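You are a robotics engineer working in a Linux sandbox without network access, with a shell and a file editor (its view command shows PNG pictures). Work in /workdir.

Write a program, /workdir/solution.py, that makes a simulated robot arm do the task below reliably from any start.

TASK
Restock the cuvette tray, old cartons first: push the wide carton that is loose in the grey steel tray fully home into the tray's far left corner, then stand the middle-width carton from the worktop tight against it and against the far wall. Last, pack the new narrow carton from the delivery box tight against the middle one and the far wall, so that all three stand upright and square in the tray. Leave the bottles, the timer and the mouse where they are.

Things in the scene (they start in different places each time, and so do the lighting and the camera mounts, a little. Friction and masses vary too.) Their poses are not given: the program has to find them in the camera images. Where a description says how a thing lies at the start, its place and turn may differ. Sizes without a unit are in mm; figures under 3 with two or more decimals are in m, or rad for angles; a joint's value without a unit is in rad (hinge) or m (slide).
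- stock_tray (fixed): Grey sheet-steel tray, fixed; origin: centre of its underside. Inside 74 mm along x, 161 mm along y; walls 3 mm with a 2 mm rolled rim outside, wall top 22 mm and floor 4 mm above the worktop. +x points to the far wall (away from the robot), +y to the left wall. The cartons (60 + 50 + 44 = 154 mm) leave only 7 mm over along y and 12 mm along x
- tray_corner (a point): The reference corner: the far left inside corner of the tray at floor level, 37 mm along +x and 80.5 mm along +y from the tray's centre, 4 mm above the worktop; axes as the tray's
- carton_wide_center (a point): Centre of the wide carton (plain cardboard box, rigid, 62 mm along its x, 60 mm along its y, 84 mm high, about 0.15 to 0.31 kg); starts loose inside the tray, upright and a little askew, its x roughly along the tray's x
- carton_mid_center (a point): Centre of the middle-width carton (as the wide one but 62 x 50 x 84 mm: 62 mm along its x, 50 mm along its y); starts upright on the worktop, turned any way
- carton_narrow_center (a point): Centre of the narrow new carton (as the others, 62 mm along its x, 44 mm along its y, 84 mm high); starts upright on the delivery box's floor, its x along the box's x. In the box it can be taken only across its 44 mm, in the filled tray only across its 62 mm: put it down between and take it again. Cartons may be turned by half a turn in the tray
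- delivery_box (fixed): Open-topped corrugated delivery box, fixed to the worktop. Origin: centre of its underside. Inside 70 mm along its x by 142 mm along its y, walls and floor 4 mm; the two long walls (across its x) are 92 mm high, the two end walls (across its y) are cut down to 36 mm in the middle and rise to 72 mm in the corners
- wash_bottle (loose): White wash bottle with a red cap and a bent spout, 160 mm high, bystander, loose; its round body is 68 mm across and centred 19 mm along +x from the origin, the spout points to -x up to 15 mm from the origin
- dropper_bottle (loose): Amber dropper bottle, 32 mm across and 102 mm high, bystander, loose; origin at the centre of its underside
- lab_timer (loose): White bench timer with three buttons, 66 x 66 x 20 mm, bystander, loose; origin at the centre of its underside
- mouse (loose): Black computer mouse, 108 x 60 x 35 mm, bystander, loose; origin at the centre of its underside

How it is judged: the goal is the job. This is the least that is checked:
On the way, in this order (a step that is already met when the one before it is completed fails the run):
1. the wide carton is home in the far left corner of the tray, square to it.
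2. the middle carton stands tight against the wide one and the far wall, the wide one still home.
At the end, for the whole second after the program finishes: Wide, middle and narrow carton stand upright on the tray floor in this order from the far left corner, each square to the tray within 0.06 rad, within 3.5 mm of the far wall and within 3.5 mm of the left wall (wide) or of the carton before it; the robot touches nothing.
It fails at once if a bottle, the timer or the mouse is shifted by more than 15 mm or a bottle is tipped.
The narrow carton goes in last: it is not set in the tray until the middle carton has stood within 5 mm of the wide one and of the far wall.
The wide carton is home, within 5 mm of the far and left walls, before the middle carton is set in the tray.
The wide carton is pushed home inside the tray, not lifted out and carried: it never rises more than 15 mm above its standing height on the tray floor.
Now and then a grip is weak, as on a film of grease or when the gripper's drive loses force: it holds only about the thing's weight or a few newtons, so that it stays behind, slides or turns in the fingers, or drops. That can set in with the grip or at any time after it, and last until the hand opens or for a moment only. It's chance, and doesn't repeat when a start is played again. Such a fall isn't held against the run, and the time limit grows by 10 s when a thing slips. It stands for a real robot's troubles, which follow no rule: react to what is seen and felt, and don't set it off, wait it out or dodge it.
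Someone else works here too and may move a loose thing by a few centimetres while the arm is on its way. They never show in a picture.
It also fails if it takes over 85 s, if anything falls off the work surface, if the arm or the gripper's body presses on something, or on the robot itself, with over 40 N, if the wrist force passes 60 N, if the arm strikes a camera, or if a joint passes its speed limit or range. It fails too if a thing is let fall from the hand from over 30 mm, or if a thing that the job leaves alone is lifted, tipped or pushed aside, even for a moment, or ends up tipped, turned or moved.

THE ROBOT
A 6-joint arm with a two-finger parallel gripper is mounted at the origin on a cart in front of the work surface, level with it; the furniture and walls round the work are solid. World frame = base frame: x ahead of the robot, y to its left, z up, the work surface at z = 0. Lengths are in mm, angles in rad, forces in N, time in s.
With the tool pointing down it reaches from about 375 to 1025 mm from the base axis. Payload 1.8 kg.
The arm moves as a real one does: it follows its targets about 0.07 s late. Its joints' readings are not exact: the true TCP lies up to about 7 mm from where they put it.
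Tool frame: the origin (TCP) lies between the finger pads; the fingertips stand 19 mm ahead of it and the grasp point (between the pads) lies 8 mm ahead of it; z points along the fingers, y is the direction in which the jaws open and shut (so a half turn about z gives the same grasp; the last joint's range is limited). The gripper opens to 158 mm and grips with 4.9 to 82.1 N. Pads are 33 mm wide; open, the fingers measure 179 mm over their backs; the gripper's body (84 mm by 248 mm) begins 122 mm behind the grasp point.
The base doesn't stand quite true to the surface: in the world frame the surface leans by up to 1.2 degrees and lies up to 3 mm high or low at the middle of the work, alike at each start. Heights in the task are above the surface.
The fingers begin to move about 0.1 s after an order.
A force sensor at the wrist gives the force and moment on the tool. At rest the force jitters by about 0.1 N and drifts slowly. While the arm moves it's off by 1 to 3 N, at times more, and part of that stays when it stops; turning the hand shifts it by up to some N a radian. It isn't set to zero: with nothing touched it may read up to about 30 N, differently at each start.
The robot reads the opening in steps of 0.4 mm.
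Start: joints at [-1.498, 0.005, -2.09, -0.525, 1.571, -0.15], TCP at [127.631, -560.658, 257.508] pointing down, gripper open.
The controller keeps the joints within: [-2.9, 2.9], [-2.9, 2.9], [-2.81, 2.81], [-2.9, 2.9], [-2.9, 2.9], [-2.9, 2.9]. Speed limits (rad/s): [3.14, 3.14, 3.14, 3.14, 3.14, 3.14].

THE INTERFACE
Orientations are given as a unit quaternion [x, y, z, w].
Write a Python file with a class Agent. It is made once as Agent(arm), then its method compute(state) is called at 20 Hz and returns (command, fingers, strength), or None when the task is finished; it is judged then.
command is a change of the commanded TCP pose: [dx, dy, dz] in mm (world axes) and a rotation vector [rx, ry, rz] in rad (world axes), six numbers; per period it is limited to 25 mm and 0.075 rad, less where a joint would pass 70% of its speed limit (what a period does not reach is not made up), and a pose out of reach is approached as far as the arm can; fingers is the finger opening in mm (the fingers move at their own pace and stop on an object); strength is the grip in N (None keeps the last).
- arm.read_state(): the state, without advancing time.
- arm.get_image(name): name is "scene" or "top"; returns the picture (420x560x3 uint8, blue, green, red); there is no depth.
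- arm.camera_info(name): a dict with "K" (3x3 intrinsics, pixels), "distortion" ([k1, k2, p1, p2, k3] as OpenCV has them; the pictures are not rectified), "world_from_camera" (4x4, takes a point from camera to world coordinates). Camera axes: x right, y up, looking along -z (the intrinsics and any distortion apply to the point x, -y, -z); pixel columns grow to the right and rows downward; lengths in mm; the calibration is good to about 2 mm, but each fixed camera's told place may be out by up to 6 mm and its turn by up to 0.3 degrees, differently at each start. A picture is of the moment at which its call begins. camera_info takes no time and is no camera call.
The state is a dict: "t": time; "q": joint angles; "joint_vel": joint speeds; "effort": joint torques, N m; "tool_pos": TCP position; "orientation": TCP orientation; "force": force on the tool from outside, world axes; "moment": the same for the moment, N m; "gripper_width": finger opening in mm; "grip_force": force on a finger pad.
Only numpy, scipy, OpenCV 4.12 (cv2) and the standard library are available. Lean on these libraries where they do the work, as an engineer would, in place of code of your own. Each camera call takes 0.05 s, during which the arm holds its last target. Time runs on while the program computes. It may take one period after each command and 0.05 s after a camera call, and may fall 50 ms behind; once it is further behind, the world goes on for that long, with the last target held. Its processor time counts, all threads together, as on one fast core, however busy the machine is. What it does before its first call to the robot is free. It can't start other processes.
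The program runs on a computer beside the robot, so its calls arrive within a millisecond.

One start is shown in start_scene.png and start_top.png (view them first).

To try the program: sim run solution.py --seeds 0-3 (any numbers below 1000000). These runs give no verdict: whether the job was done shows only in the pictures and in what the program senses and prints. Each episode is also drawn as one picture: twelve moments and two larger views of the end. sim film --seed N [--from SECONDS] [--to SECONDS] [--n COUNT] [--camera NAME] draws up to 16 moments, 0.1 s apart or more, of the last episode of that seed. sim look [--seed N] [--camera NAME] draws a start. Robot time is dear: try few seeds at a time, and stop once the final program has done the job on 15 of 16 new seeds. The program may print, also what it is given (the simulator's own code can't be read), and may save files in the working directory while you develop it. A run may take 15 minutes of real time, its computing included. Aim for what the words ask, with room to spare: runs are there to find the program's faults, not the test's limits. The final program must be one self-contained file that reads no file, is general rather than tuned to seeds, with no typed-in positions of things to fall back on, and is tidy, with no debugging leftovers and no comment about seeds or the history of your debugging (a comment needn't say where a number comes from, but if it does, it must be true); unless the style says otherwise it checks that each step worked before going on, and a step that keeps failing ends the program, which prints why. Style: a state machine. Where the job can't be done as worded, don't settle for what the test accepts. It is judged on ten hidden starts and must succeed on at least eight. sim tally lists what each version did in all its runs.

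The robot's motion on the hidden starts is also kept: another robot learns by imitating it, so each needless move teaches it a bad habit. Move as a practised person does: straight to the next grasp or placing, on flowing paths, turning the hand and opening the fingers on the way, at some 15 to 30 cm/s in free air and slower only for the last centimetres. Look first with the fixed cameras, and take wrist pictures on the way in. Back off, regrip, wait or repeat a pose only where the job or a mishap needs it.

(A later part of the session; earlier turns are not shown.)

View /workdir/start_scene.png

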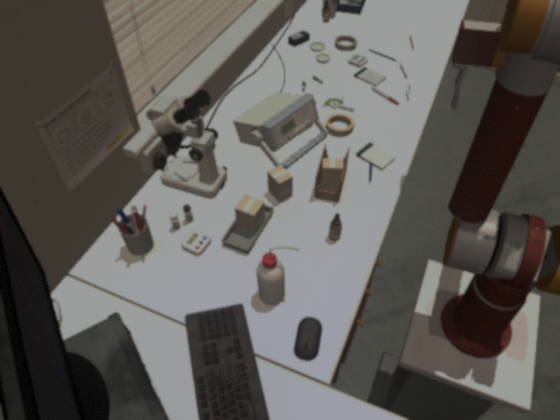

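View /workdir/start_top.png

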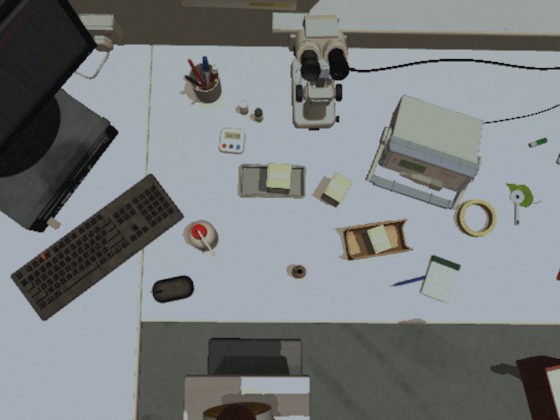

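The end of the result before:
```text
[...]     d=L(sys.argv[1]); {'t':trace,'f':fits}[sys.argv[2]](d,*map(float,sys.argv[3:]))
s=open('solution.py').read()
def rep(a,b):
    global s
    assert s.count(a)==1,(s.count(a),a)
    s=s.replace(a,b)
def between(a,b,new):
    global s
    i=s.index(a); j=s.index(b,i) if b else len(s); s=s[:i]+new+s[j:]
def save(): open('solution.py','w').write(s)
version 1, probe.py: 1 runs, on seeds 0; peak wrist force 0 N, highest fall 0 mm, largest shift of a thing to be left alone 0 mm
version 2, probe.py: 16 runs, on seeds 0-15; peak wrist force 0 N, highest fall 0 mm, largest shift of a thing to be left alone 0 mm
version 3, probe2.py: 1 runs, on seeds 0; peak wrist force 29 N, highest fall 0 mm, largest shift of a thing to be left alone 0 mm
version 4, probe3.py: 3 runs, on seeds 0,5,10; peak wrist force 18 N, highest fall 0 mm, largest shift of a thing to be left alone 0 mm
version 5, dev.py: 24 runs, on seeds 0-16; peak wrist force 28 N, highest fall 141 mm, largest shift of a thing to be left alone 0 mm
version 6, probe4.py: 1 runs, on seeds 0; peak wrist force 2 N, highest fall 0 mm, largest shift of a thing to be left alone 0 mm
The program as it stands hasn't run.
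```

```bash
cd /workdir && sed -n 780,915p solution.py; echo ......; sed -n 1195,1240p solution.py
```

```bash
cd /workdir && tail -150 all.txt | grep -v ': \(survey\|grip\|push_home\|carry\|set_aside\|turn_hand\|inspect\|reach\)$'; grep -n -i 'fall' all.txt | head -40; ls -t data | head
```

```text

    def arrived(self):
        return self.left() <= 0 and self.length(self.recent[0] - self.recent[-1]) < 0.05

    def nudge(self, shift):
        """Drops the path, and shifts the target without smoothing."""
        held = np.mean(self.recent, axis=0) + np.r_[shift, 0, 0]
        self.recent.extend([held] * self.recent.maxlen)
        self.lead, self.speed = held + self.offset(held), 0.0
        self.follow([])

    def halt(self):
        """Stops at once where the hand now is."""
        self.nudge(self.reading(self.state)[:3, 3] - np.mean(self.recent, axis=0)[:3])
        self.trim = np.zeros(2)

    def brake(self):
        """Stops as soon as is gentle."""
        if self.speed <= SLIDE_SPEED:
            self.halt()
        else:
            self.follow([(self.at(self.done + self.speed ** 2 / (4 * ACCELERATION)), self.speed)])

    def step(self):
        """Advances one period and gives the command for it."""
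        for _ in range(5):
            index = min(np.searchsorted(self.along, self.done, "right"), len(self.along) - 1)
            allowed = np.sqrt(max(self.braking[index] - 2 * ACCELERATION * self.done, TOUCH_SPEED ** 2))
            self.speed = min(self.speed + ACCELERATION * PERIOD / 5, allowed, max(self.limits[index - 1:index + 1], default=0))
            self.done = min(self.done + self.speed * PERIOD / 5, self.along[-1])
        if self.left() <= 0:
            self.speed = 0.0
        self.lead = self.at(self.done)
        self.recent.append(self.lead - self.offset(self.lead))
        pose = np.mean(self.recent, axis=0)
        self.trail.append(pose[:3].copy())
        lately = self.trail[-1] - self.trail[-5]
        if np.hypot(*lately[:2]) < 0.5 and lately[2] < -5:
            self.trim = np.clip(self.trim + 0.15 * (pose[:2] - self.reading(self.state)[:2, 3]), -3, 3)
        elif np.hypot(*lately[:2]) > 4:
            self.trim *= 0.7
        self.tilt *= 0.9
        target = tool_frame(pose + np.r_[self.trim, 0, 0, 0])
        target[:3, :3] = cv2.Rodrigues(-self.tilt)[0] @ target[:3, :3]
        new, old = WORLD_FROM_SURFACE @ target, WORLD_FROM_SURFACE @ self.sent
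        self.sent = target
        turn = Rotation.from_matrix(new[:3, :3] @ old[:3, :3].T).as_rotvec()
        return np.r_[new[:3, 3] - old[:3, 3], turn], self.opening, self.strength


# ---------------------------------------------------------------- the job

class Agent:
    """A state machine. Each state is a generator that yields once per period and returns the next state."""

    def __init__(self, arm):
        self.arm = arm
        self.cameras = [Camera(name, arm.camera_info(name)) for name in ("top", "scene")]
        self.hand = Hand(arm.read_state())
        self.scene = None
        self.packed = []            # cartons that are home, in order
        self.name = None            # the carton in work
        self.grasp_axis = 0         # the carton's axis along which the jaws close
        self.held = None            # the carton in the tool's frame while it is gripped
        self.aloft = False          # whether letting go of it now would drop it
        self.in_doubt = False       # whether it may have shifted in the fingers
        self.wall_error = 0.0       # how much further off the far wall is felt than it is seen
        self.free_force = None      # what the wrist sensor reads with nothing touched
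        self.mishaps = dict.fromkeys(CARTONS, 0)
        self.machine = self.run()

    def compute(self, state):
        self.hand.sense(state)
        try:
            next(self.machine)
        except StopIteration:
            return None
        return self.hand.step()

    def run(self):
        state = self.survey
        try:
            while state:
                self.say(state.__name__)
                try:
                    state = yield from state()
                except Mishap as mishap:
                    self.say(mishap)
                    self.mishaps[self.name] += 1
                    if self.mishaps[self.name] >= ATTEMPTS:
                        raise Failure(f"the {self.name} carton keeps going wrong: {mishap}") from None
                    state = self.recover
        except Failure as failure:
            self.say(f"giving up: {failure}")

    def next_carton(self):
        return next((name for name in CARTONS if name not in self.packed), None)

    def say(self, message):
        print(f"{self.hand.state['t']:5.1f} s  {self.name or ''}: {message}")

    # States

    def survey(self):
        self.scene = Scene(*[self.picture(camera) for camera in self.cameras])
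        yield
        return self.reach

    def reach(self):
        """Brings the open hand down round the next carton, looking at it once more on the way in."""
        hand, scene = self.hand, self.scene
        self.name = name = self.next_carton()
        aimed_at = scene.things[name]
        grasp, opening = self.plan_grasp()
        half_size = (PAD_HALF_WIDTH, max(opening, hand.state["gripper_width"]) / 2 + FINGER_THICKNESS)
        brink = aimed_at.top + FINGERTIP            # below this the fingers are beside the carton
        arch = scene.route(hand.lead, grasp, half_size, FINGERTIP, floors=(0.0, brink + 30))
        hand.follow([(arch[0], NEAR_SPEED), (arch, TRAVEL_SPEED), (raised(grasp, brink + 20), NEAR_SPEED)], slow_for=110)
        yield from self.move(until=lambda: hand.lead[2] >= arch[0, 2] - 1 or hand.left() <= 0)
        hand.opening = opening
        yield from self.move(until=lambda: hand.left() < 90 and np.linalg.norm(hand.position() - aimed_at.pose[:3, 3]) < 150)

        pictures = yield from self.look()
        confirmed = scene.follow(name, pictures) >= scene.LIKELY
        if self.row_is_disturbed(pictures):
            return self.reach
        if np.linalg.norm(scene.things[name].xy - aimed_at.xy) > 8 or abs(wrap(scene.things[name].yaw - aimed_at.yaw)) > 0.15:
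            self.say("it has been moved")
            return self.reach
        corrected, _ = self.plan_grasp(grasp[3])
        legs = [(hand.remainder() + (corrected - grasp), NEAR_SPEED)]
        if not confirmed:
            legs += [(raised(corrected, brink + 3), NEAR_SPEED), (raised(corrected, brink - 9), SLIDE_SPEED)]
        hand.follow(legs + [(corrected, NEAR_SPEED)])
        yield from self.move(until=lambda: hand.left() <= 0, guard=True)
        return self.grip
......
        self.aloft = True
        yield from self.move(until=lambda: hand.left() < 60)

    def lower(self, down):
        """Goes on down to the pose `down` until the carton is felt to stand. Returns how much sooner that was."""
        hand = self.hand
        hand.follow([(hand.remainder(), TRAVEL_SPEED),
                     (raised(down, down[2] + 14 + MOST_SLIP * self.in_doubt), NEAR_SPEED),
                     (raised(down, down[2] + 2.5), SLIDE_SPEED), (raised(down, down[2] - 5), TOUCH_SPEED)])
        baseline = hand.resting_force()
        while not hand.arrived():
            yield
            self.watch()
            height = hand.position()[2] - down[2]
            if hand.force[2] - baseline[2] > (TOUCH_FORCE if height < 3 else BUMP_FORCE):
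                hand.halt()
                self.say(f"touched down, {height:+.1f} mm from where it was expected")
                if height > MOST_SLIP + 8:
                    raise Mishap("it met something above the worktop")
                return height
            if 2 < height < 12:
                baseline = hand.resting_force()
        self.aloft = False
        raise Mishap("it was not felt to stand")

    def let_go(self, spare, look_ahead=False):
        """Opens the fingers by `spare` and waits until they are clear, meanwhile looking at the next carton."""
        hand, width = self.hand, self.hand.state["gripper_width"]
        if self.held is not None:
            centre = apply(hand.tool(hand.state), self.held.pose[:3, 3])
            floor = FLOOR * bool(self.scene.holder(centre))
            yaw = hand.lead[3] + (1 - self.grasp_axis) * np.pi / 2
            self.scene.things[self.name] = Block.standing(self.held.size, *centre[:2], yaw, floor, "carton")
            width, self.held = self.held.size[self.grasp_axis], None
        hand.opening = width + spare
        yield
        if look_ahead and self.next_carton():
            self.scene.follow(self.next_carton(), [self.picture(camera) for camera in self.cameras])
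        for _ in range(12):
            if hand.state["gripper_width"] > hand.opening - 15:
                break
            yield
```

```text
     20.1 s  middle: touched the far wall, -0.9 mm from where it was expected
     20.6 s  middle: touched its left-hand stop, -0.4 mm from where it was expected
     28.4 s  narrow: touched down, +0.5 mm from where it was expected
     32.6 s  narrow: touched its neighbour, +1.8 mm from where it was expected
     33.8 s  narrow: touched the far wall, +0.6 mm from where it was expected
     34.2 s  narrow: touched its left-hand stop, +1.8 mm from where it was expected
    wide: 0.7 mm from the far wall, 0.0 mm gap on its left, 0.006 rad askew
    middle: 0.8 mm from the far wall, 0.5 mm gap on its left, 0.024 rad askew
    narrow: 0.1 mm from the far wall, 0.1 mm gap on its left, 0.014 rad askew
    log 396572 sightings [[3.1, -0.8, -19.6], [3.8, -0.7, -21.7], [4.7, -0.2, -13.6], [5.1, -0.1, -16.8], [1.1, -4.0, -19.2]]
seed 13: ran (30.51 s, 0.61 s of it while the program computed)
  peaks (forces smoothed over 0.04 s; joint_speed as a share of its limit): {'wrist_N': 13.62, 'joint_speed': 0.43}; upsets: ['carton_mid was moved 32 mm at 2.7 s']
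  printed:
      6.6 s  wide: touched the far wall, +0.4 mm from where it was expected
      7.3 s  wide: touched its left-hand stop, +0.2 mm from where it was expected
     12.9 s  middle: touched the far wall, -1.0 mm from where it was expected
     13.2 s  middle: touched its left-hand stop, -4.6 mm from where it was expected
     21.5 s  narrow: touched down, +0.0 mm from where it was expected
     25.4 s  narrow: touched its neighbour, -1.0 mm from where it was expected
     26.5 s  narrow: touched the far wall, +0.8 mm from where it was expected
     27.0 s  narrow: touched its left-hand stop, -1.0 mm from where it was expected
    wide: 0.1 mm from the far wall, 0.1 mm gap on its left, 0.003 rad askew
    middle: 0.8 mm from the far wall, 1.2 mm gap on its left, 0.033 rad askew
    narrow: -0.2 mm from the far wall, -1.1 mm gap on its left, 0.017 rad askew
    log 415751 sightings [[8.6, 0.1, -14.9], [6.2, 3.0, -15.0], [5.1, -4.7, -17.7]]
seed 14: ran (30.85 s, 0.65 s of it while the program computed)
  peaks (forces smoothed over 0.04 s; joint_speed as a share of its limit): {'wrist_N': 24.51, 'joint_speed': 0.43}
  printed:
      6.6 s  wide: touched the far wall, +0.3 mm from where it was expected
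      7.4 s  wide: touched its left-hand stop, -0.1 mm from where it was expected
     14.4 s  middle: touched the far wall, +0.2 mm from where it was expected
     14.9 s  middle: touched its left-hand stop, -1.9 mm from where it was expected
     21.6 s  narrow: touched down, +0.2 mm from where it was expected
     25.6 s  narrow: touched its neighbour, -1.0 mm from where it was expected
     26.6 s  narrow: touched the far wall, -0.6 mm from where it was expected
     27.2 s  narrow: touched its left-hand stop, -1.0 mm from where it was expected
    wide: 0.3 mm from the far wall, -0.2 mm gap on its left, 0.003 rad askew
    middle: 0.7 mm from the far wall, 0.5 mm gap on its left, 0.002 rad askew
    narrow: 0.2 mm from the far wall, -0.3 mm gap on its left, 0.002 rad askew
    log 391742 sightings [[6.2, 1.3, -9.6], [4.8, 3.5, -14.7], [4.9, -2.3, -7.2]]
seed 15: ran (33.83 s, 0.58 s of it while the program computed)
  peaks (forces smoothed over 0.04 s; joint_speed as a share of its limit): {'wrist_N': 17.87, 'joint_speed': 0.47}
  printed:
      7.0 s  wide: touched the far wall, -0.1 mm from where it was expected
      7.4 s  wide: touched its left-hand stop, -0.7 mm from where it was expected
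     13.6 s  middle: touched the far wall, -0.5 mm from where it was expected
     14.1 s  middle: touched its left-hand stop, +0.3 mm from where it was expected
     22.2 s  narrow: touched down, +0.3 mm from where it was expected
     28.3 s  narrow: touched its neighbour, -1.3 mm from where it was expected
     29.3 s  narrow: touched the far wall, +0.2 mm from where it was expected
     29.8 s  narrow: touched its left-hand stop, -1.4 mm from where it was expected
    wide: 0.8 mm from the far wall, -0.5 mm gap on its left, -0.008 rad askew
    middle: 0.7 mm from the far wall, 0.6 mm gap on its left, 0.003 rad askew
    narrow: 0.6 mm from the far wall, -0.6 mm gap on its left, 0.006 rad askew
    log 395505 sightings [[3.0, -4.3, -11.1], [6.3, -3.8, -25.9], [-0.9, 3.1, -14.3]]
seed 16: ran (29.87 s, 0.57 s of it while the program computed)
  peaks (forces smoothed over 0.04 s; joint_speed as a share of its limit): {'wrist_N': 12.89, 'joint_speed': 0.56}; upsets: ['carton_mid was moved 20 mm at 2.6 s']
  printed:
      6.1 s  wide: touched the far wall, +0.6 mm from where it was expected
      6.8 s  wide: touched its left-hand stop, +0.8 mm from where it was expected
     12.4 s  middle: touched the far wall, -1.5 mm from where it was expected
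     13.0 s  middle: touched its left-hand stop, -0.8 mm from where it was expected
     20.8 s  narrow: touched down, +3.0 mm from where it was expected
     24.9 s  narrow: touched its neighbour, +1.5 mm from where it was expected
     26.0 s  narrow: touched the far wall, +1.0 mm from where it was expected
     26.5 s  narrow: touched its left-hand stop, +1.5 mm from where it was expected
    wide: -0.8 mm from the far wall, -0.3 mm gap on its left, -0.005 rad askew
    middle: 0.2 mm from the far wall, 1.0 mm gap on its left, -0.023 rad askew
    narrow: -0.6 mm from the far wall, -1.2 mm gap on its left, -0.010 rad askew
    log 389437 sightings [[3.7, -2.2, -12.9], [4.3, -3.2, -11.6], [1.5, -4.5, -20.3]]
seed 9 drawn, picture: /workdir/pics/film_46_9.png
seed 12 drawn, picture: /workdir/pics/film_46_12.png
seed 13 drawn, picture: /workdir/pics/film_46_13.png
seed 14 drawn, picture: /workdir/pics/film_46_14.png
seed 15 drawn, picture: /workdir/pics/film_46_15.png
seed 16 drawn, picture: /workdir/pics/film_46_16.png
6 run
run_396572.pkl
run_395505.pkl
run_389437.pkl
run_389586.pkl
run_415751.pkl
run_391742.pkl
run_392914.pkl
run_404594.pkl
run_416898.pkl
run_416707.pkl
```

```bash
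cd /workdir && grep -n -E '^seed [0-9]+: |peaks|giving' all.txt | cut -c1-260
```

```bash
cd /workdir && python3 an.py 396572 t 5.0 8.0; python3 an.py 415751 t 11.5 13.8
```

```text
1:seed 1: ran (34.06 s, 0.61 s of it while the program computed)
2:  peaks (forces smoothed over 0.04 s; joint_speed as a share of its limit): {'wrist_N': 27.68, 'joint_speed': 0.43}
32:seed 2: ran (30.49 s, 0.64 s of it while the program computed)
33:  peaks (forces smoothed over 0.04 s; joint_speed as a share of its limit): {'wrist_N': 19.85, 'joint_speed': 0.43}; upsets: ['carton_mid was moved 19 mm at 4.6 s']
65:seed 3: ran (31.8 s, 0.6 s of it while the program computed)
66:  peaks (forces smoothed over 0.04 s; joint_speed as a share of its limit): {'wrist_N': 25.97, 'joint_speed': 0.56}; upsets: ['carton_mid was moved 25 mm at 1.9 s']
94:     30.3 s  narrow: giving up: cannot find the narrow carton
96:seed 4: ran (30.37 s, 0.62 s of it while the program computed)
97:  peaks (forces smoothed over 0.04 s; joint_speed as a share of its limit): {'wrist_N': 13.24, 'joint_speed': 0.43}
127:seed 6: ran (33.42 s, 0.53 s of it while the program computed)
128:  peaks (forces smoothed over 0.04 s; joint_speed as a share of its limit): {'wrist_N': 16.9, 'joint_speed': 0.43}
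158:seed 7: ran (47.82 s, 0.67 s of it while the program computed)
159:  peaks (forces smoothed over 0.04 s; joint_speed as a share of its limit): {'wrist_N': 19.69, 'joint_speed': 0.45}
216:seed 3: ran (39.75 s, 0.7 s of it while the program computed)
217:  peaks (forces smoothed over 0.04 s; joint_speed as a share of its limit): {'wrist_N': 20.3, 'joint_speed': 0.55}; upsets: ['carton_mid was moved 25 mm at 1.9 s']
259:seed 7: ran (33.03 s, 0.68 s of it while the program computed)
260:  peaks (forces smoothed over 0.04 s; joint_speed as a share of its limit): {'wrist_N': 21.0, 'joint_speed': 0.44}
295:seed 8: ran (28.35 s, 0.65 s of it while the program computed)
296:  peaks (forces smoothed over 0.04 s; joint_speed as a share of its limit): {'wrist_N': 22.24, 'joint_speed': 0.5}; upsets: ['carton_mid was moved 16 mm at 3.0 s']
326:seed 9: ran (50.7 s, 0.6 s of it while the program computed)
327:  peaks (forces smoothed over 0.04 s; joint_speed as a share of its limit): {'wrist_N': 27.74, 'joint_speed': 0.49}; upsets: ['carton_mid was moved 22 mm at 8.6 s']
383:     49.4 s  middle: giving up: the middle carton keeps going wrong: something stopped it short of its left-hand stop
385:seed 10: ran (31.22 s, 0.62 s of it while the program computed)
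386:  peaks (forces smoothed over 0.04 s; joint_speed as a share of its limit): {'wrist_N': 21.38, 'joint_speed': 0.43}
416:seed 11: ran (32.92 s, 0.62 s of it while the program computed)
417:  peaks (forces smoothed over 0.04 s; joint_speed as a share of its limit): {'wrist_N': 25.04, 'joint_speed': 0.55}
454:seed 9: ran (32.35 s, 0.6 s of it while the program computed)
455:  peaks (forces smoothed over 0.04 s; joint_speed as a share of its limit): {'wrist_N': 10.76, 'joint_speed': 0.49}; upsets: ['carton_mid was moved 22 mm at 8.4 s']
487:seed 12: ran (37.71 s, 0.61 s of it while the program computed)
488:  peaks (forces smoothed over 0.04 s; joint_speed as a share of its limit): {'wrist_N': 11.91, 'joint_speed': 0.43}
531:seed 13: ran (30.51 s, 0.61 s of it while the program computed)
532:  peaks (forces smoothed over 0.04 s; joint_speed as a share of its limit): {'wrist_N': 13.62, 'joint_speed': 0.43}; upsets: ['carton_mid was moved 32 mm at 2.7 s']
562:seed 14: ran (30.85 s, 0.65 s of it while the program computed)
563:  peaks (forces smoothed over 0.04 s; joint_speed as a share of its limit): {'wrist_N': 24.51, 'joint_speed': 0.43}
593:seed 15: ran (33.83 s, 0.58 s of it while the program computed)
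594:  peaks (forces smoothed over 0.04 s; joint_speed as a share of its limit): {'wrist_N': 17.87, 'joint_speed': 0.47}
624:seed 16: ran (29.87 s, 0.57 s of it while the program computed)
625:  peaks (forces smoothed over 0.04 s; joint_speed as a share of its limit): {'wrist_N': 12.89, 'joint_speed': 0.56}; upsets: ['carton_mid was moved 20 mm at 2.6 s']
```

```text
5.00 [618.4 -74.9  70. ] [ 0.9 -1.7  0.8] [0. 0. 0.] [0. 0. 0.] w61.9 g20.0 cpu0 
5.05 [618.8 -73.2  70.1] [ 0.4 -3.3  0.7] [ 0.2 -0.3 -0.2] [-10. -12.   1.] w61.9 g20.0 cpu0 
5.10 [619.7 -71.1  70.2] [-0.7 -4.9  0.4] [-0.3 -1.3 -1.6] [-24. -23.   2.] w61.9 g10.6 cpu0 
5.15 [620.6 -68.4  70.3] [-1.4 -6.3  0.3] [ 0.2 -0.8 -2.1] [-31. -24.   3.] w61.9 g9.5 cpu0 
5.20 [621.5 -65.7  70.3] [-2.1 -6.8  0.2] [-0.5 -0.7 -2.5] [-30. -17.   4.] w61.9 g9.4 cpu0 
5.25 [622.4 -62.9  70.4] [-2.4 -6.5  0.1] [ 0.9 -0.6 -1.9] [-25. -26.   4.] w61.9 g9.4 cpu0 
5.30 [623.2 -60.   70.5] [-2.9 -6.1 -0.2] [-0.1 -0.6 -1.5] [-24. -22.   5.] w61.9 g9.4 cpu0 
5.35 [624.  -57.2  70.6] [-3.3 -5.8 -0.6] [ 0.  -0.5 -2.3] [-22. -15.   4.] w61.9 g9.4 cpu0 
5.40 [624.8 -54.3  70.7] [-3.3 -5.8 -0.8] [-1.   0.2 -2.5] [-14.  20.   5.] w61.9 g9.4 cpu0 
5.45 [625.6 -51.4  70.8] [-3.1 -5.8 -0.9] [-1.3 -1.  -2.8] [-13.  28.   5.] w61.9 g9.4 cpu0 
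5.50 [626.3 -48.6  70.9] [-3.  -5.8 -0.9] [-0.8 -0.2 -2.5] [-14.  26.   4.] w61.9 g9.4 cpu0 
5.55 [627.1 -45.7  71. ] [-2.7 -5.8 -0.8] [-1.3  0.2 -2.5] [-13.  25.   4.] w61.9 g9.4 cpu0 
5.60 [627.9 -42.8  71.1] [-2.4 -5.9 -0.7] [-1.  -0.9 -3.1] [-13.  25.   5.] w61.9 g9.4 cpu0 
5.65 [628.6 -40.   71.2] [-2.1 -5.8 -0.5] [-0.9 -0.4 -3. ] [-13.  24.   4.] w61.9 g9.4 cpu0 
5.70 [629.2 -37.8  71.2] [-1.8 -5.1 -0.4] [-0.8 -0.5 -3.7] [-12.  24.   4.] w61.9 g9.4 cpu0 
5.75 [629.5 -36.4  71.3] [-1.3 -3.7 -0.3] [-1.2 -0.3 -2.8] [-12.  22.   4.] w61.9 g9.4 cpu0 
5.80 [630.2 -36.5  71.3] [-1.3 -1.1 -0.2] [-0.8  0.4 -1.9] [-8. 19.  4.] w61.9 g9.4 cpu0 
5.85 [630.9 -36.7  71.3] [-1.5  0.7 -0.1] [-0.8 -0.3 -1.5] [-4. 29.  3.] w61.9 g9.4 cpu0 
5.90 [631.6 -36.8  71.3] [-1.8  1.5 -0.2] [-1.7  0.9 -1.7] [ 7. 45.  1.] w61.9 g9.4 cpu0 
5.95 [632.3 -36.9  71.3] [-1.7  1.4 -0.2] [-1.1  0.5 -2. ] [14. 31.  1.] w61.9 g9.4 cpu0 
6.00 [633.  -37.1  71.3] [-1.7  1.2 -0.3] [-3.   0.6 -1. ] [16. 89.  1.] w61.9 g9.4 cpu0 
6.05 [633.7 -37.2  71.3] [-2.4  1.5 -0.7] [-3.8  1.3 -1.3] [18. 96.  1.] w61.9 g9.4 cpu0 
6.10 [634.4 -37.3  71.3] [-2.8  1.7 -1.2] [-4.4  1.4 -0.6] [ 30. 125.   0.] w61.9 g9.4 cpu0 
6.15 [631.4 -35.1  69.8] [ 0.4 -0.8  0. ] [-5.9  1.  -0.8] [ 30. 152.  -0.] w61.9 g9.4 cpu0 ['touched the far wall, -1.1 mm from where it was expected']
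6.20 [631.  -34.3  69.8] [ 1.2 -1.6 -0.2] [-5.8  1.6 -0.6] [ 32. 160.  -1.] w61.9 g9.4 cpu0 
6.25 [630.9 -33.6  69.8] [ 1.  -2.2 -0.3] [-4.1  0.4 -1.8] [  8. 104.  -0.] w61.9 g9.4 cpu0 
6.30 [630.9 -32.9  69.8] [ 0.5 -1.9 -0.6] [-3.5  0.7 -2.1] [ 2. 63.  2.] w61.9 g9.4 cpu0 
6.35 [631.1 -32.2  69.8] [ 0.4 -1.7 -0.6] [-2.1  0.3 -2.6] [ 3. 58.  2.] w61.9 g9.4 cpu0 
6.40 [631.3 -31.5  69.8] [ 0.4 -2.  -0.5] [-2.4 -0.2 -2.6] [-1. 63.  2.] w61.9 g9.4 cpu0 
6.45 [631.5 -30.8  69.8] [ 0.2 -2.1 -0.5] [-2.2 -0.2 -2.8] [-5. 63.  2.] w61.9 g9.4 cpu0 
6.50 [631.7 -30.2  69.8] [ 0.2 -1.9 -0.5] [-2.3 -0.2 -2.4] [-4. 55.  2.] w61.9 g9.4 cpu0 
6.55 [631.8 -29.5  69.8] [ 0.2 -1.8 -0.4] [-2.8  0.1 -2.5] [-5. 54.  2.] w61.6 g9.4 cpu0 
6.60 [632.1 -28.8  69.8] [ 0.1 -1.8 -0.4] [-2.1  0.1 -2.5] [-5. 50.  1.] w61.6 g9.4 cpu0 
6.65 [632.3 -28.1  69.8] [-0.1 -1.6 -0.3] [-1.9 -0.7 -1.8] [-6. 42.  2.] w61.6 g9.4 cpu0 
6.70 [632.6 -27.5  69.8] [-0.2 -1.6 -0.3] [-2.1 -0.1 -1.8] [-7. 41.  2.] w61.6 g9.4 cpu0 
6.75 [632.9 -26.8  69.8] [-0.3 -1.5 -0.2] [-1.5 -0.1 -1.5] [-9. 36.  2.] w61.2 g9.4 cpu0 
6.80 [632.8 -26.1  69.8] [-0.5 -0.6 -0.4] [-3.7  3.6 -2.4] [58. 89.  4.] w58.3 g2.7 cpu0 
6.85 [632.7 -26.   69.5] [0. 0. 0.] [-0.2  1.4 -3.4] [4. 4. 6.] w52.9 g0.0 cpu1 ['it slipped out of the fingers', 'recover']
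6.90 [632.7 -26.   69.5] [ 0.8 -0.   0.9] [-0.3  0.1 -1.2] [-15.  -4.   4.] w51.1 g0.0 cpu0 
6.95 [632.7 -26.   69.5] [1.  0.4 0.9] [ 0.7  0.9 -1.4] [  1. -10.   4.] w50.4 g0.0 cpu0 
7.00 [632.7 -26.   69.5] [0.5 0.6 0.4] [-0.4  1.2 -2.1] [7. 0. 5.] w56.9 g0.0 cpu0 
7.05 [632.7 -26.   69.8] [0.5 0.3 0.1] [ 0.1  0.5 -2.8] [-2.  1.  4.] w68.8 g0.0 cpu0 ['find_again']
7.10 [632.7 -26.   70.9] [ 1.   0.3 -0.5] [ 0.4  0.3 -1.3] [-4. -9.  4.] w77.4 g0.0 cpu0 
7.15 [632.7 -26.   73.3] [ 0.9  0.3 -3. ] [-0.6  0.1 -1.6] [-2. -5.  5.] w80.3 g0.0 cpu0 
7.20 [632.7 -26.   77.5] [ 0.5  0.3 -7.6] [-0.4  0.3 -2.3] [ 0. -6.  4.] w81.4 g0.0 cpu0 
7.25 [632.7 -26.   83.2] [ -0.1   0.2 -12.5] [-0.5 -0.4 -3. ] [-1. -6.  4.] w81.7 g0.0 cpu0 
7.30 [632.7 -26.   90. ] [ -1.2   0.3 -16.5] [-0.2 -1.  -2.9] [-4. -8.  5.] w82.1 g0.0 cpu0 
7.35 [632.7 -26.   97.4] [ -2.5   0.9 -19.1] [ 0.5 -0.1 -2.5] [ 2. -3.  4.] w82.1 g0.0 cpu0 
7.40 [632.7 -26.  104.9] [ -3.2   1.2 -20.2] [-0.1  0.  -1.8] [3. 4. 5.] w82.1 g0.0 cpu0 
7.45 [632.7 -26.  112.4] [ -2.6   1.1 -19.7] [ 0.6 -0.6 -1.1] [-0. -4.  4.] w82.1 g0.0 cpu0 
7.50 [632.7 -26.  119.9] [ -1.8   1.1 -18.6] [ 1.1  0.2 -1.1] [-3. -7.  5.] w82.1 g0.0 cpu0 
7.55 [632.7 -26.  127.4] [ -1.3   1.3 -18. ] [ 2.   0.2 -1.8] [ 1. -7.  5.] w82.1 g0.0 cpu0 
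7.60 [632.7 -26.  134.9] [ -1.4   1.4 -18. ] [ 0.6 -0.3  0.2] [-0. -5.  5.] w82.1 g0.0 cpu0 
7.65 [632.7 -26.  142.4] [ -1.6   1.4 -18.1] [-0.6  0.1 -1.2] [-1. -4.  4.] w82.1 g0.0 cpu0 
7.70 [632.7 -26.  149.8] [ -1.7   1.7 -18.1] [ 0.8  0.5 -1.5] [-0. -5.  4.] w82.1 g0.0 cpu0 
7.75 [632.7 -26.  156.7] [ -1.7   1.8 -17.5] [-0.2  0.6 -1.3] [-0. -5.  5.] w82.1 g0.0 cpu0 
7.80 [632.7 -26.  162.4] [ -1.7   1.8 -15.8] [-0.1  1.3 -1.4] [-2. -4.  5.] w82.1 g0.0 cpu0 
7.85 [632.7 -26.  166.5] [ -1.5   1.9 -12.6] [ 0.2  0.1 -1.6] [-1. -4.  3.] w82.1 g0.0 cpu0 
7.90 [632.7 -26.  168.8] [-1.   2.1 -8.3] [ 0.1  0.4 -1.5] [ 0. -4.  4.] w82.1 g0.0 cpu0 
7.95 [632.7 -26.  169.8] [-0.5  2.1 -4.1] [-0.4  0.6 -0.3] [-0. -3.  4.] w82.1 g0.0 cpu0 
8.00 [632.7 -26.  170. ] [-0.1  2.  -1.1] [-0.1  0.2 -1.2] [-1. -6.  4.] w82.1 g0.0 cpu0 
11.51 [611.8 -20.5 130.3] [-32.5 -14.1   2. ] [0. 0. 0.] [0. 0. 0.] w62.6 g19.7 cpu1 
11.56 [623.9 -15.  127.8] [-31.4 -15.8   2.7] [0.6 0.4 1.9] [ 7. -3.  4.] w62.6 g19.7 cpu0 
11.61 [634.7  -9.4 125. ] [-29.2 -16.8   3.6] [ 1.3 -0.8 -0.4] [ 8. -6.  7.] w62.6 g19.7 cpu0 
11.66 [643.9  -4.1 121.7] [-26.  -17.    4.4] [ 1.6 -1.2 -1. ] [  9. -12.  11.] w62.6 g19.7 cpu0 
11.71 [651.    0.3 117.9] [-21.8 -15.8   5.4] [ 1.4 -0.5 -0.2] [ 15. -18.  13.] w62.6 g19.7 cpu0 
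11.76 [655.5   4.3 113.8] [-16.6 -14.2   6.2] [ 2.2  3.  -0.1] [ 20. -24.  14.] w62.6 g19.7 cpu0 
11.81 [657.8   8.7 109.8] [-11.5 -13.6   6.3] [2.2 2.8 1.7] [ 23. -34.  16.] w62.6 g19.7 cpu0 
11.86 [658.4  13.7 106. ] [ -8.  -14.5   5.2] [ 3.6  1.4 -0.9] [ 18. -33.  17.] w62.6 g19.7 cpu0 
11.91 [657.9  19.4 102.8] [ -6.1 -16.4   3. ] [ 2.4 -0.  -0.1] [  5. -18.  19.] w62.6 g19.7 cpu0 
11.96 [657.2  24.9 100.1] [ -5.4 -17.2   0.9] [ 1.6 -1.4 -0.6] [ 4. -8. 20.] w62.6 g19.7 cpu0 
12.01 [656.8  28.7  97.5] [ -4.4 -15.3   0.6] [-0.2 -0.2 -2.9] [ 4.  6. 20.] w62.6 g19.7 cpu0 
12.06 [656.5  30.9  94.9] [ -2.  -11.    2.9] [ 0.3 -0.  -0.8] [20. -5. 21.] w62.6 g19.7 cpu0 
12.11 [656.4  31.7  92.1] [ 0.5 -6.1  6. ] [1.6 2.3 1.6] [ 36. -14.  21.] w62.6 g19.7 cpu1 
12.16 [656.5  31.7  89.1] [ 1.8 -2.6  8. ] [1.9 2.6 2.2] [ 36. -17.  21.] w62.6 g19.7 cpu0 
12.21 [656.7  31.8  86.2] [ 1.3 -1.3  8.3] [0.9 2.2 1.9] [24. -8. 20.] w62.6 g19.7 cpu0 
12.26 [657.1  31.8  83.2] [ 0.1 -1.2  7.5] [ 0.2 -0.   0.6] [ 8. -3. 20.] w62.6 g19.7 cpu0 
12.31 [657.6  31.8  80.3] [-0.9 -1.4  6.8] [0.  0.6 1.6] [ 7. -1. 20.] w62.6 g19.7 cpu0 
12.36 [658.2  31.9  77.9] [-1.4 -1.4  5.8] [0.4 0.6 0.5] [ 3. -1. 19.] w62.6 g19.7 cpu1 
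12.41 [658.6  31.9  76.2] [-1.2 -1.3  4.6] [0.4 0.6 1.7] [ 0. -8. 19.] w62.6 g19.7 cpu0 
12.46 [658.9  32.   75.3] [-1.2 -1.3  2.7] [1.1 0.1 1.2] [ -6. -15.  19.] w62.6 g19.7 cpu0 
12.51 [658.9  32.   75. ] [-1.5 -1.2  0.4] [ 1.3 -0.6  1. ] [-16. -12.  16.] w62.6 g19.7 cpu0 
12.56 [659.6  32.   75. ] [-2.4 -1.2 -1.2] [ 1.2 -0.6  0.2] [-19. -10.  18.] w62.6 g19.7 cpu0 ['push_home']
12.61 [660.3  32.1  75. ] [-2.9 -1.1 -1.6] [ 0.3 -0.6  0.9] [-21.   8.  19.] w62.6 g19.7 cpu0 
12.66 [661.   32.2  75. ] [-3.6 -1.2 -1.6] [ 0.1 -1.4  1.8] [-35.  14.  19.] w62.6 g19.7 cpu0 
12.71 [661.7  32.2  75. ] [-4.1 -1.2 -1.6] [-1.1 -1.5  1.9] [-41.  41.  19.] w62.6 g19.7 cpu1 
12.76 [662.4  32.3  75. ] [-3.9 -1.2 -1.6] [-0.6 -1.1  0.4] [-49.  30.  18.] w62.6 g19.7 cpu0 
12.81 [663.1  32.4  75. ] [-3.5 -1.1 -1.4] [-0.5 -1.   0.2] [-47.  29.  18.] w62.6 g19.7 cpu0 
12.86 [663.8  32.4  75. ] [-2.7 -1.  -0.9] [ 0.3 -1.5  0.4] [-50.  28.  18.] w62.6 g19.7 cpu1 
12.91 [661.4  32.3  74.4] [ 0.6 -0.6  0. ] [-5.2 -1.7  3.6] [-39. 198.  12.] w62.6 g19.7 cpu0 ['touched the far wall, -1.0 mm from where it was expected']
12.96 [660.7  32.9  74.4] [ 1.4 -1.2 -0.3] [-7.5 -1.2  5.4] [-47. 260.   3.] w62.6 g19.6 cpu0 
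13.01 [660.1  33.5  74.4] [ 1.9 -1.9 -0.3] [-5.  -1.9  2.7] [-45. 177.   3.] w62.6 g19.6 cpu0 
13.06 [659.7  34.2  74.4] [ 2.2 -2.6 -0.3] [-3.6 -2.5  3.4] [-52. 125.   5.] w62.6 g19.6 cpu0 
13.11 [659.7  34.9  74.4] [ 2.3 -3.2 -0.3] [-1.7 -3.4  2.4] [-84.  76.  -0.] w62.6 g19.6 cpu0 
13.16 [659.8  35.6  74.4] [ 2.1 -3.9 -0.4] [-0.2 -4.1  1.9] [-108.   27.   -1.] w62.6 g19.6 cpu0 
13.21 [661.8  31.8  73.9] [-0.   0.   0.2] [ 0.9 -5.   2.1] [-132.   -2.   -4.] w62.6 g19.6 cpu0 ['touched its left-hand stop, -4.6 mm from where it was expected']
13.26 [661.8  31.8  73.6] [-0.   0.1  0.6] [ 0.9 -5.7  2.7] [-157.   -0.   -8.] w62.6 g19.6 cpu0 
13.31 [661.8  31.8  73.2] [0.  0.1 1. ] [ 0.5 -5.3  3.3] [-143.   11.   -5.] w62.6 g19.6 cpu0 
13.36 [661.8  31.8  72.8] [0.  0.1 1.4] [ 0.3 -5.5  3.1] [-142.   13.   -7.] w62.6 g19.6 cpu0 
13.41 [661.8  31.8  72.6] [0.  0.1 1.6] [ 0.7 -5.7  2.7] [-153.    8.   -9.] w62.6 g19.6 cpu23 
13.56 [661.8  31.8  72.8] [0.3 6.9 1.4] [-0.1  4.5  2.6] [66.  1. 21.] w77.4 g0.0 cpu1 ['reach']
13.61 [661.8  31.8  73.9] [0.8 4.5 0.4] [ 0.5 -0.5  1.4] [ 4. -8. 19.] w80.3 g0.0 cpu0 
13.66 [661.8  31.8  76.3] [ 0.7  2.9 -2.3] [ 1.6 -2.6  1.8] [-20.  -7.  19.] w81.4 g0.0 cpu0 
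13.71 [661.8  31.8  80.5] [ 0.1  4.8 -6.8] [0.5 1.1 3.1] [22.  4. 20.] w81.7 g0.0 cpu0 
13.76 [661.8  31.8  86.2] [  0.3   5.6 -12.2] [2.4 2.6 3. ] [ 36. -20.  21.] w82.1 g0.0 cpu0
```

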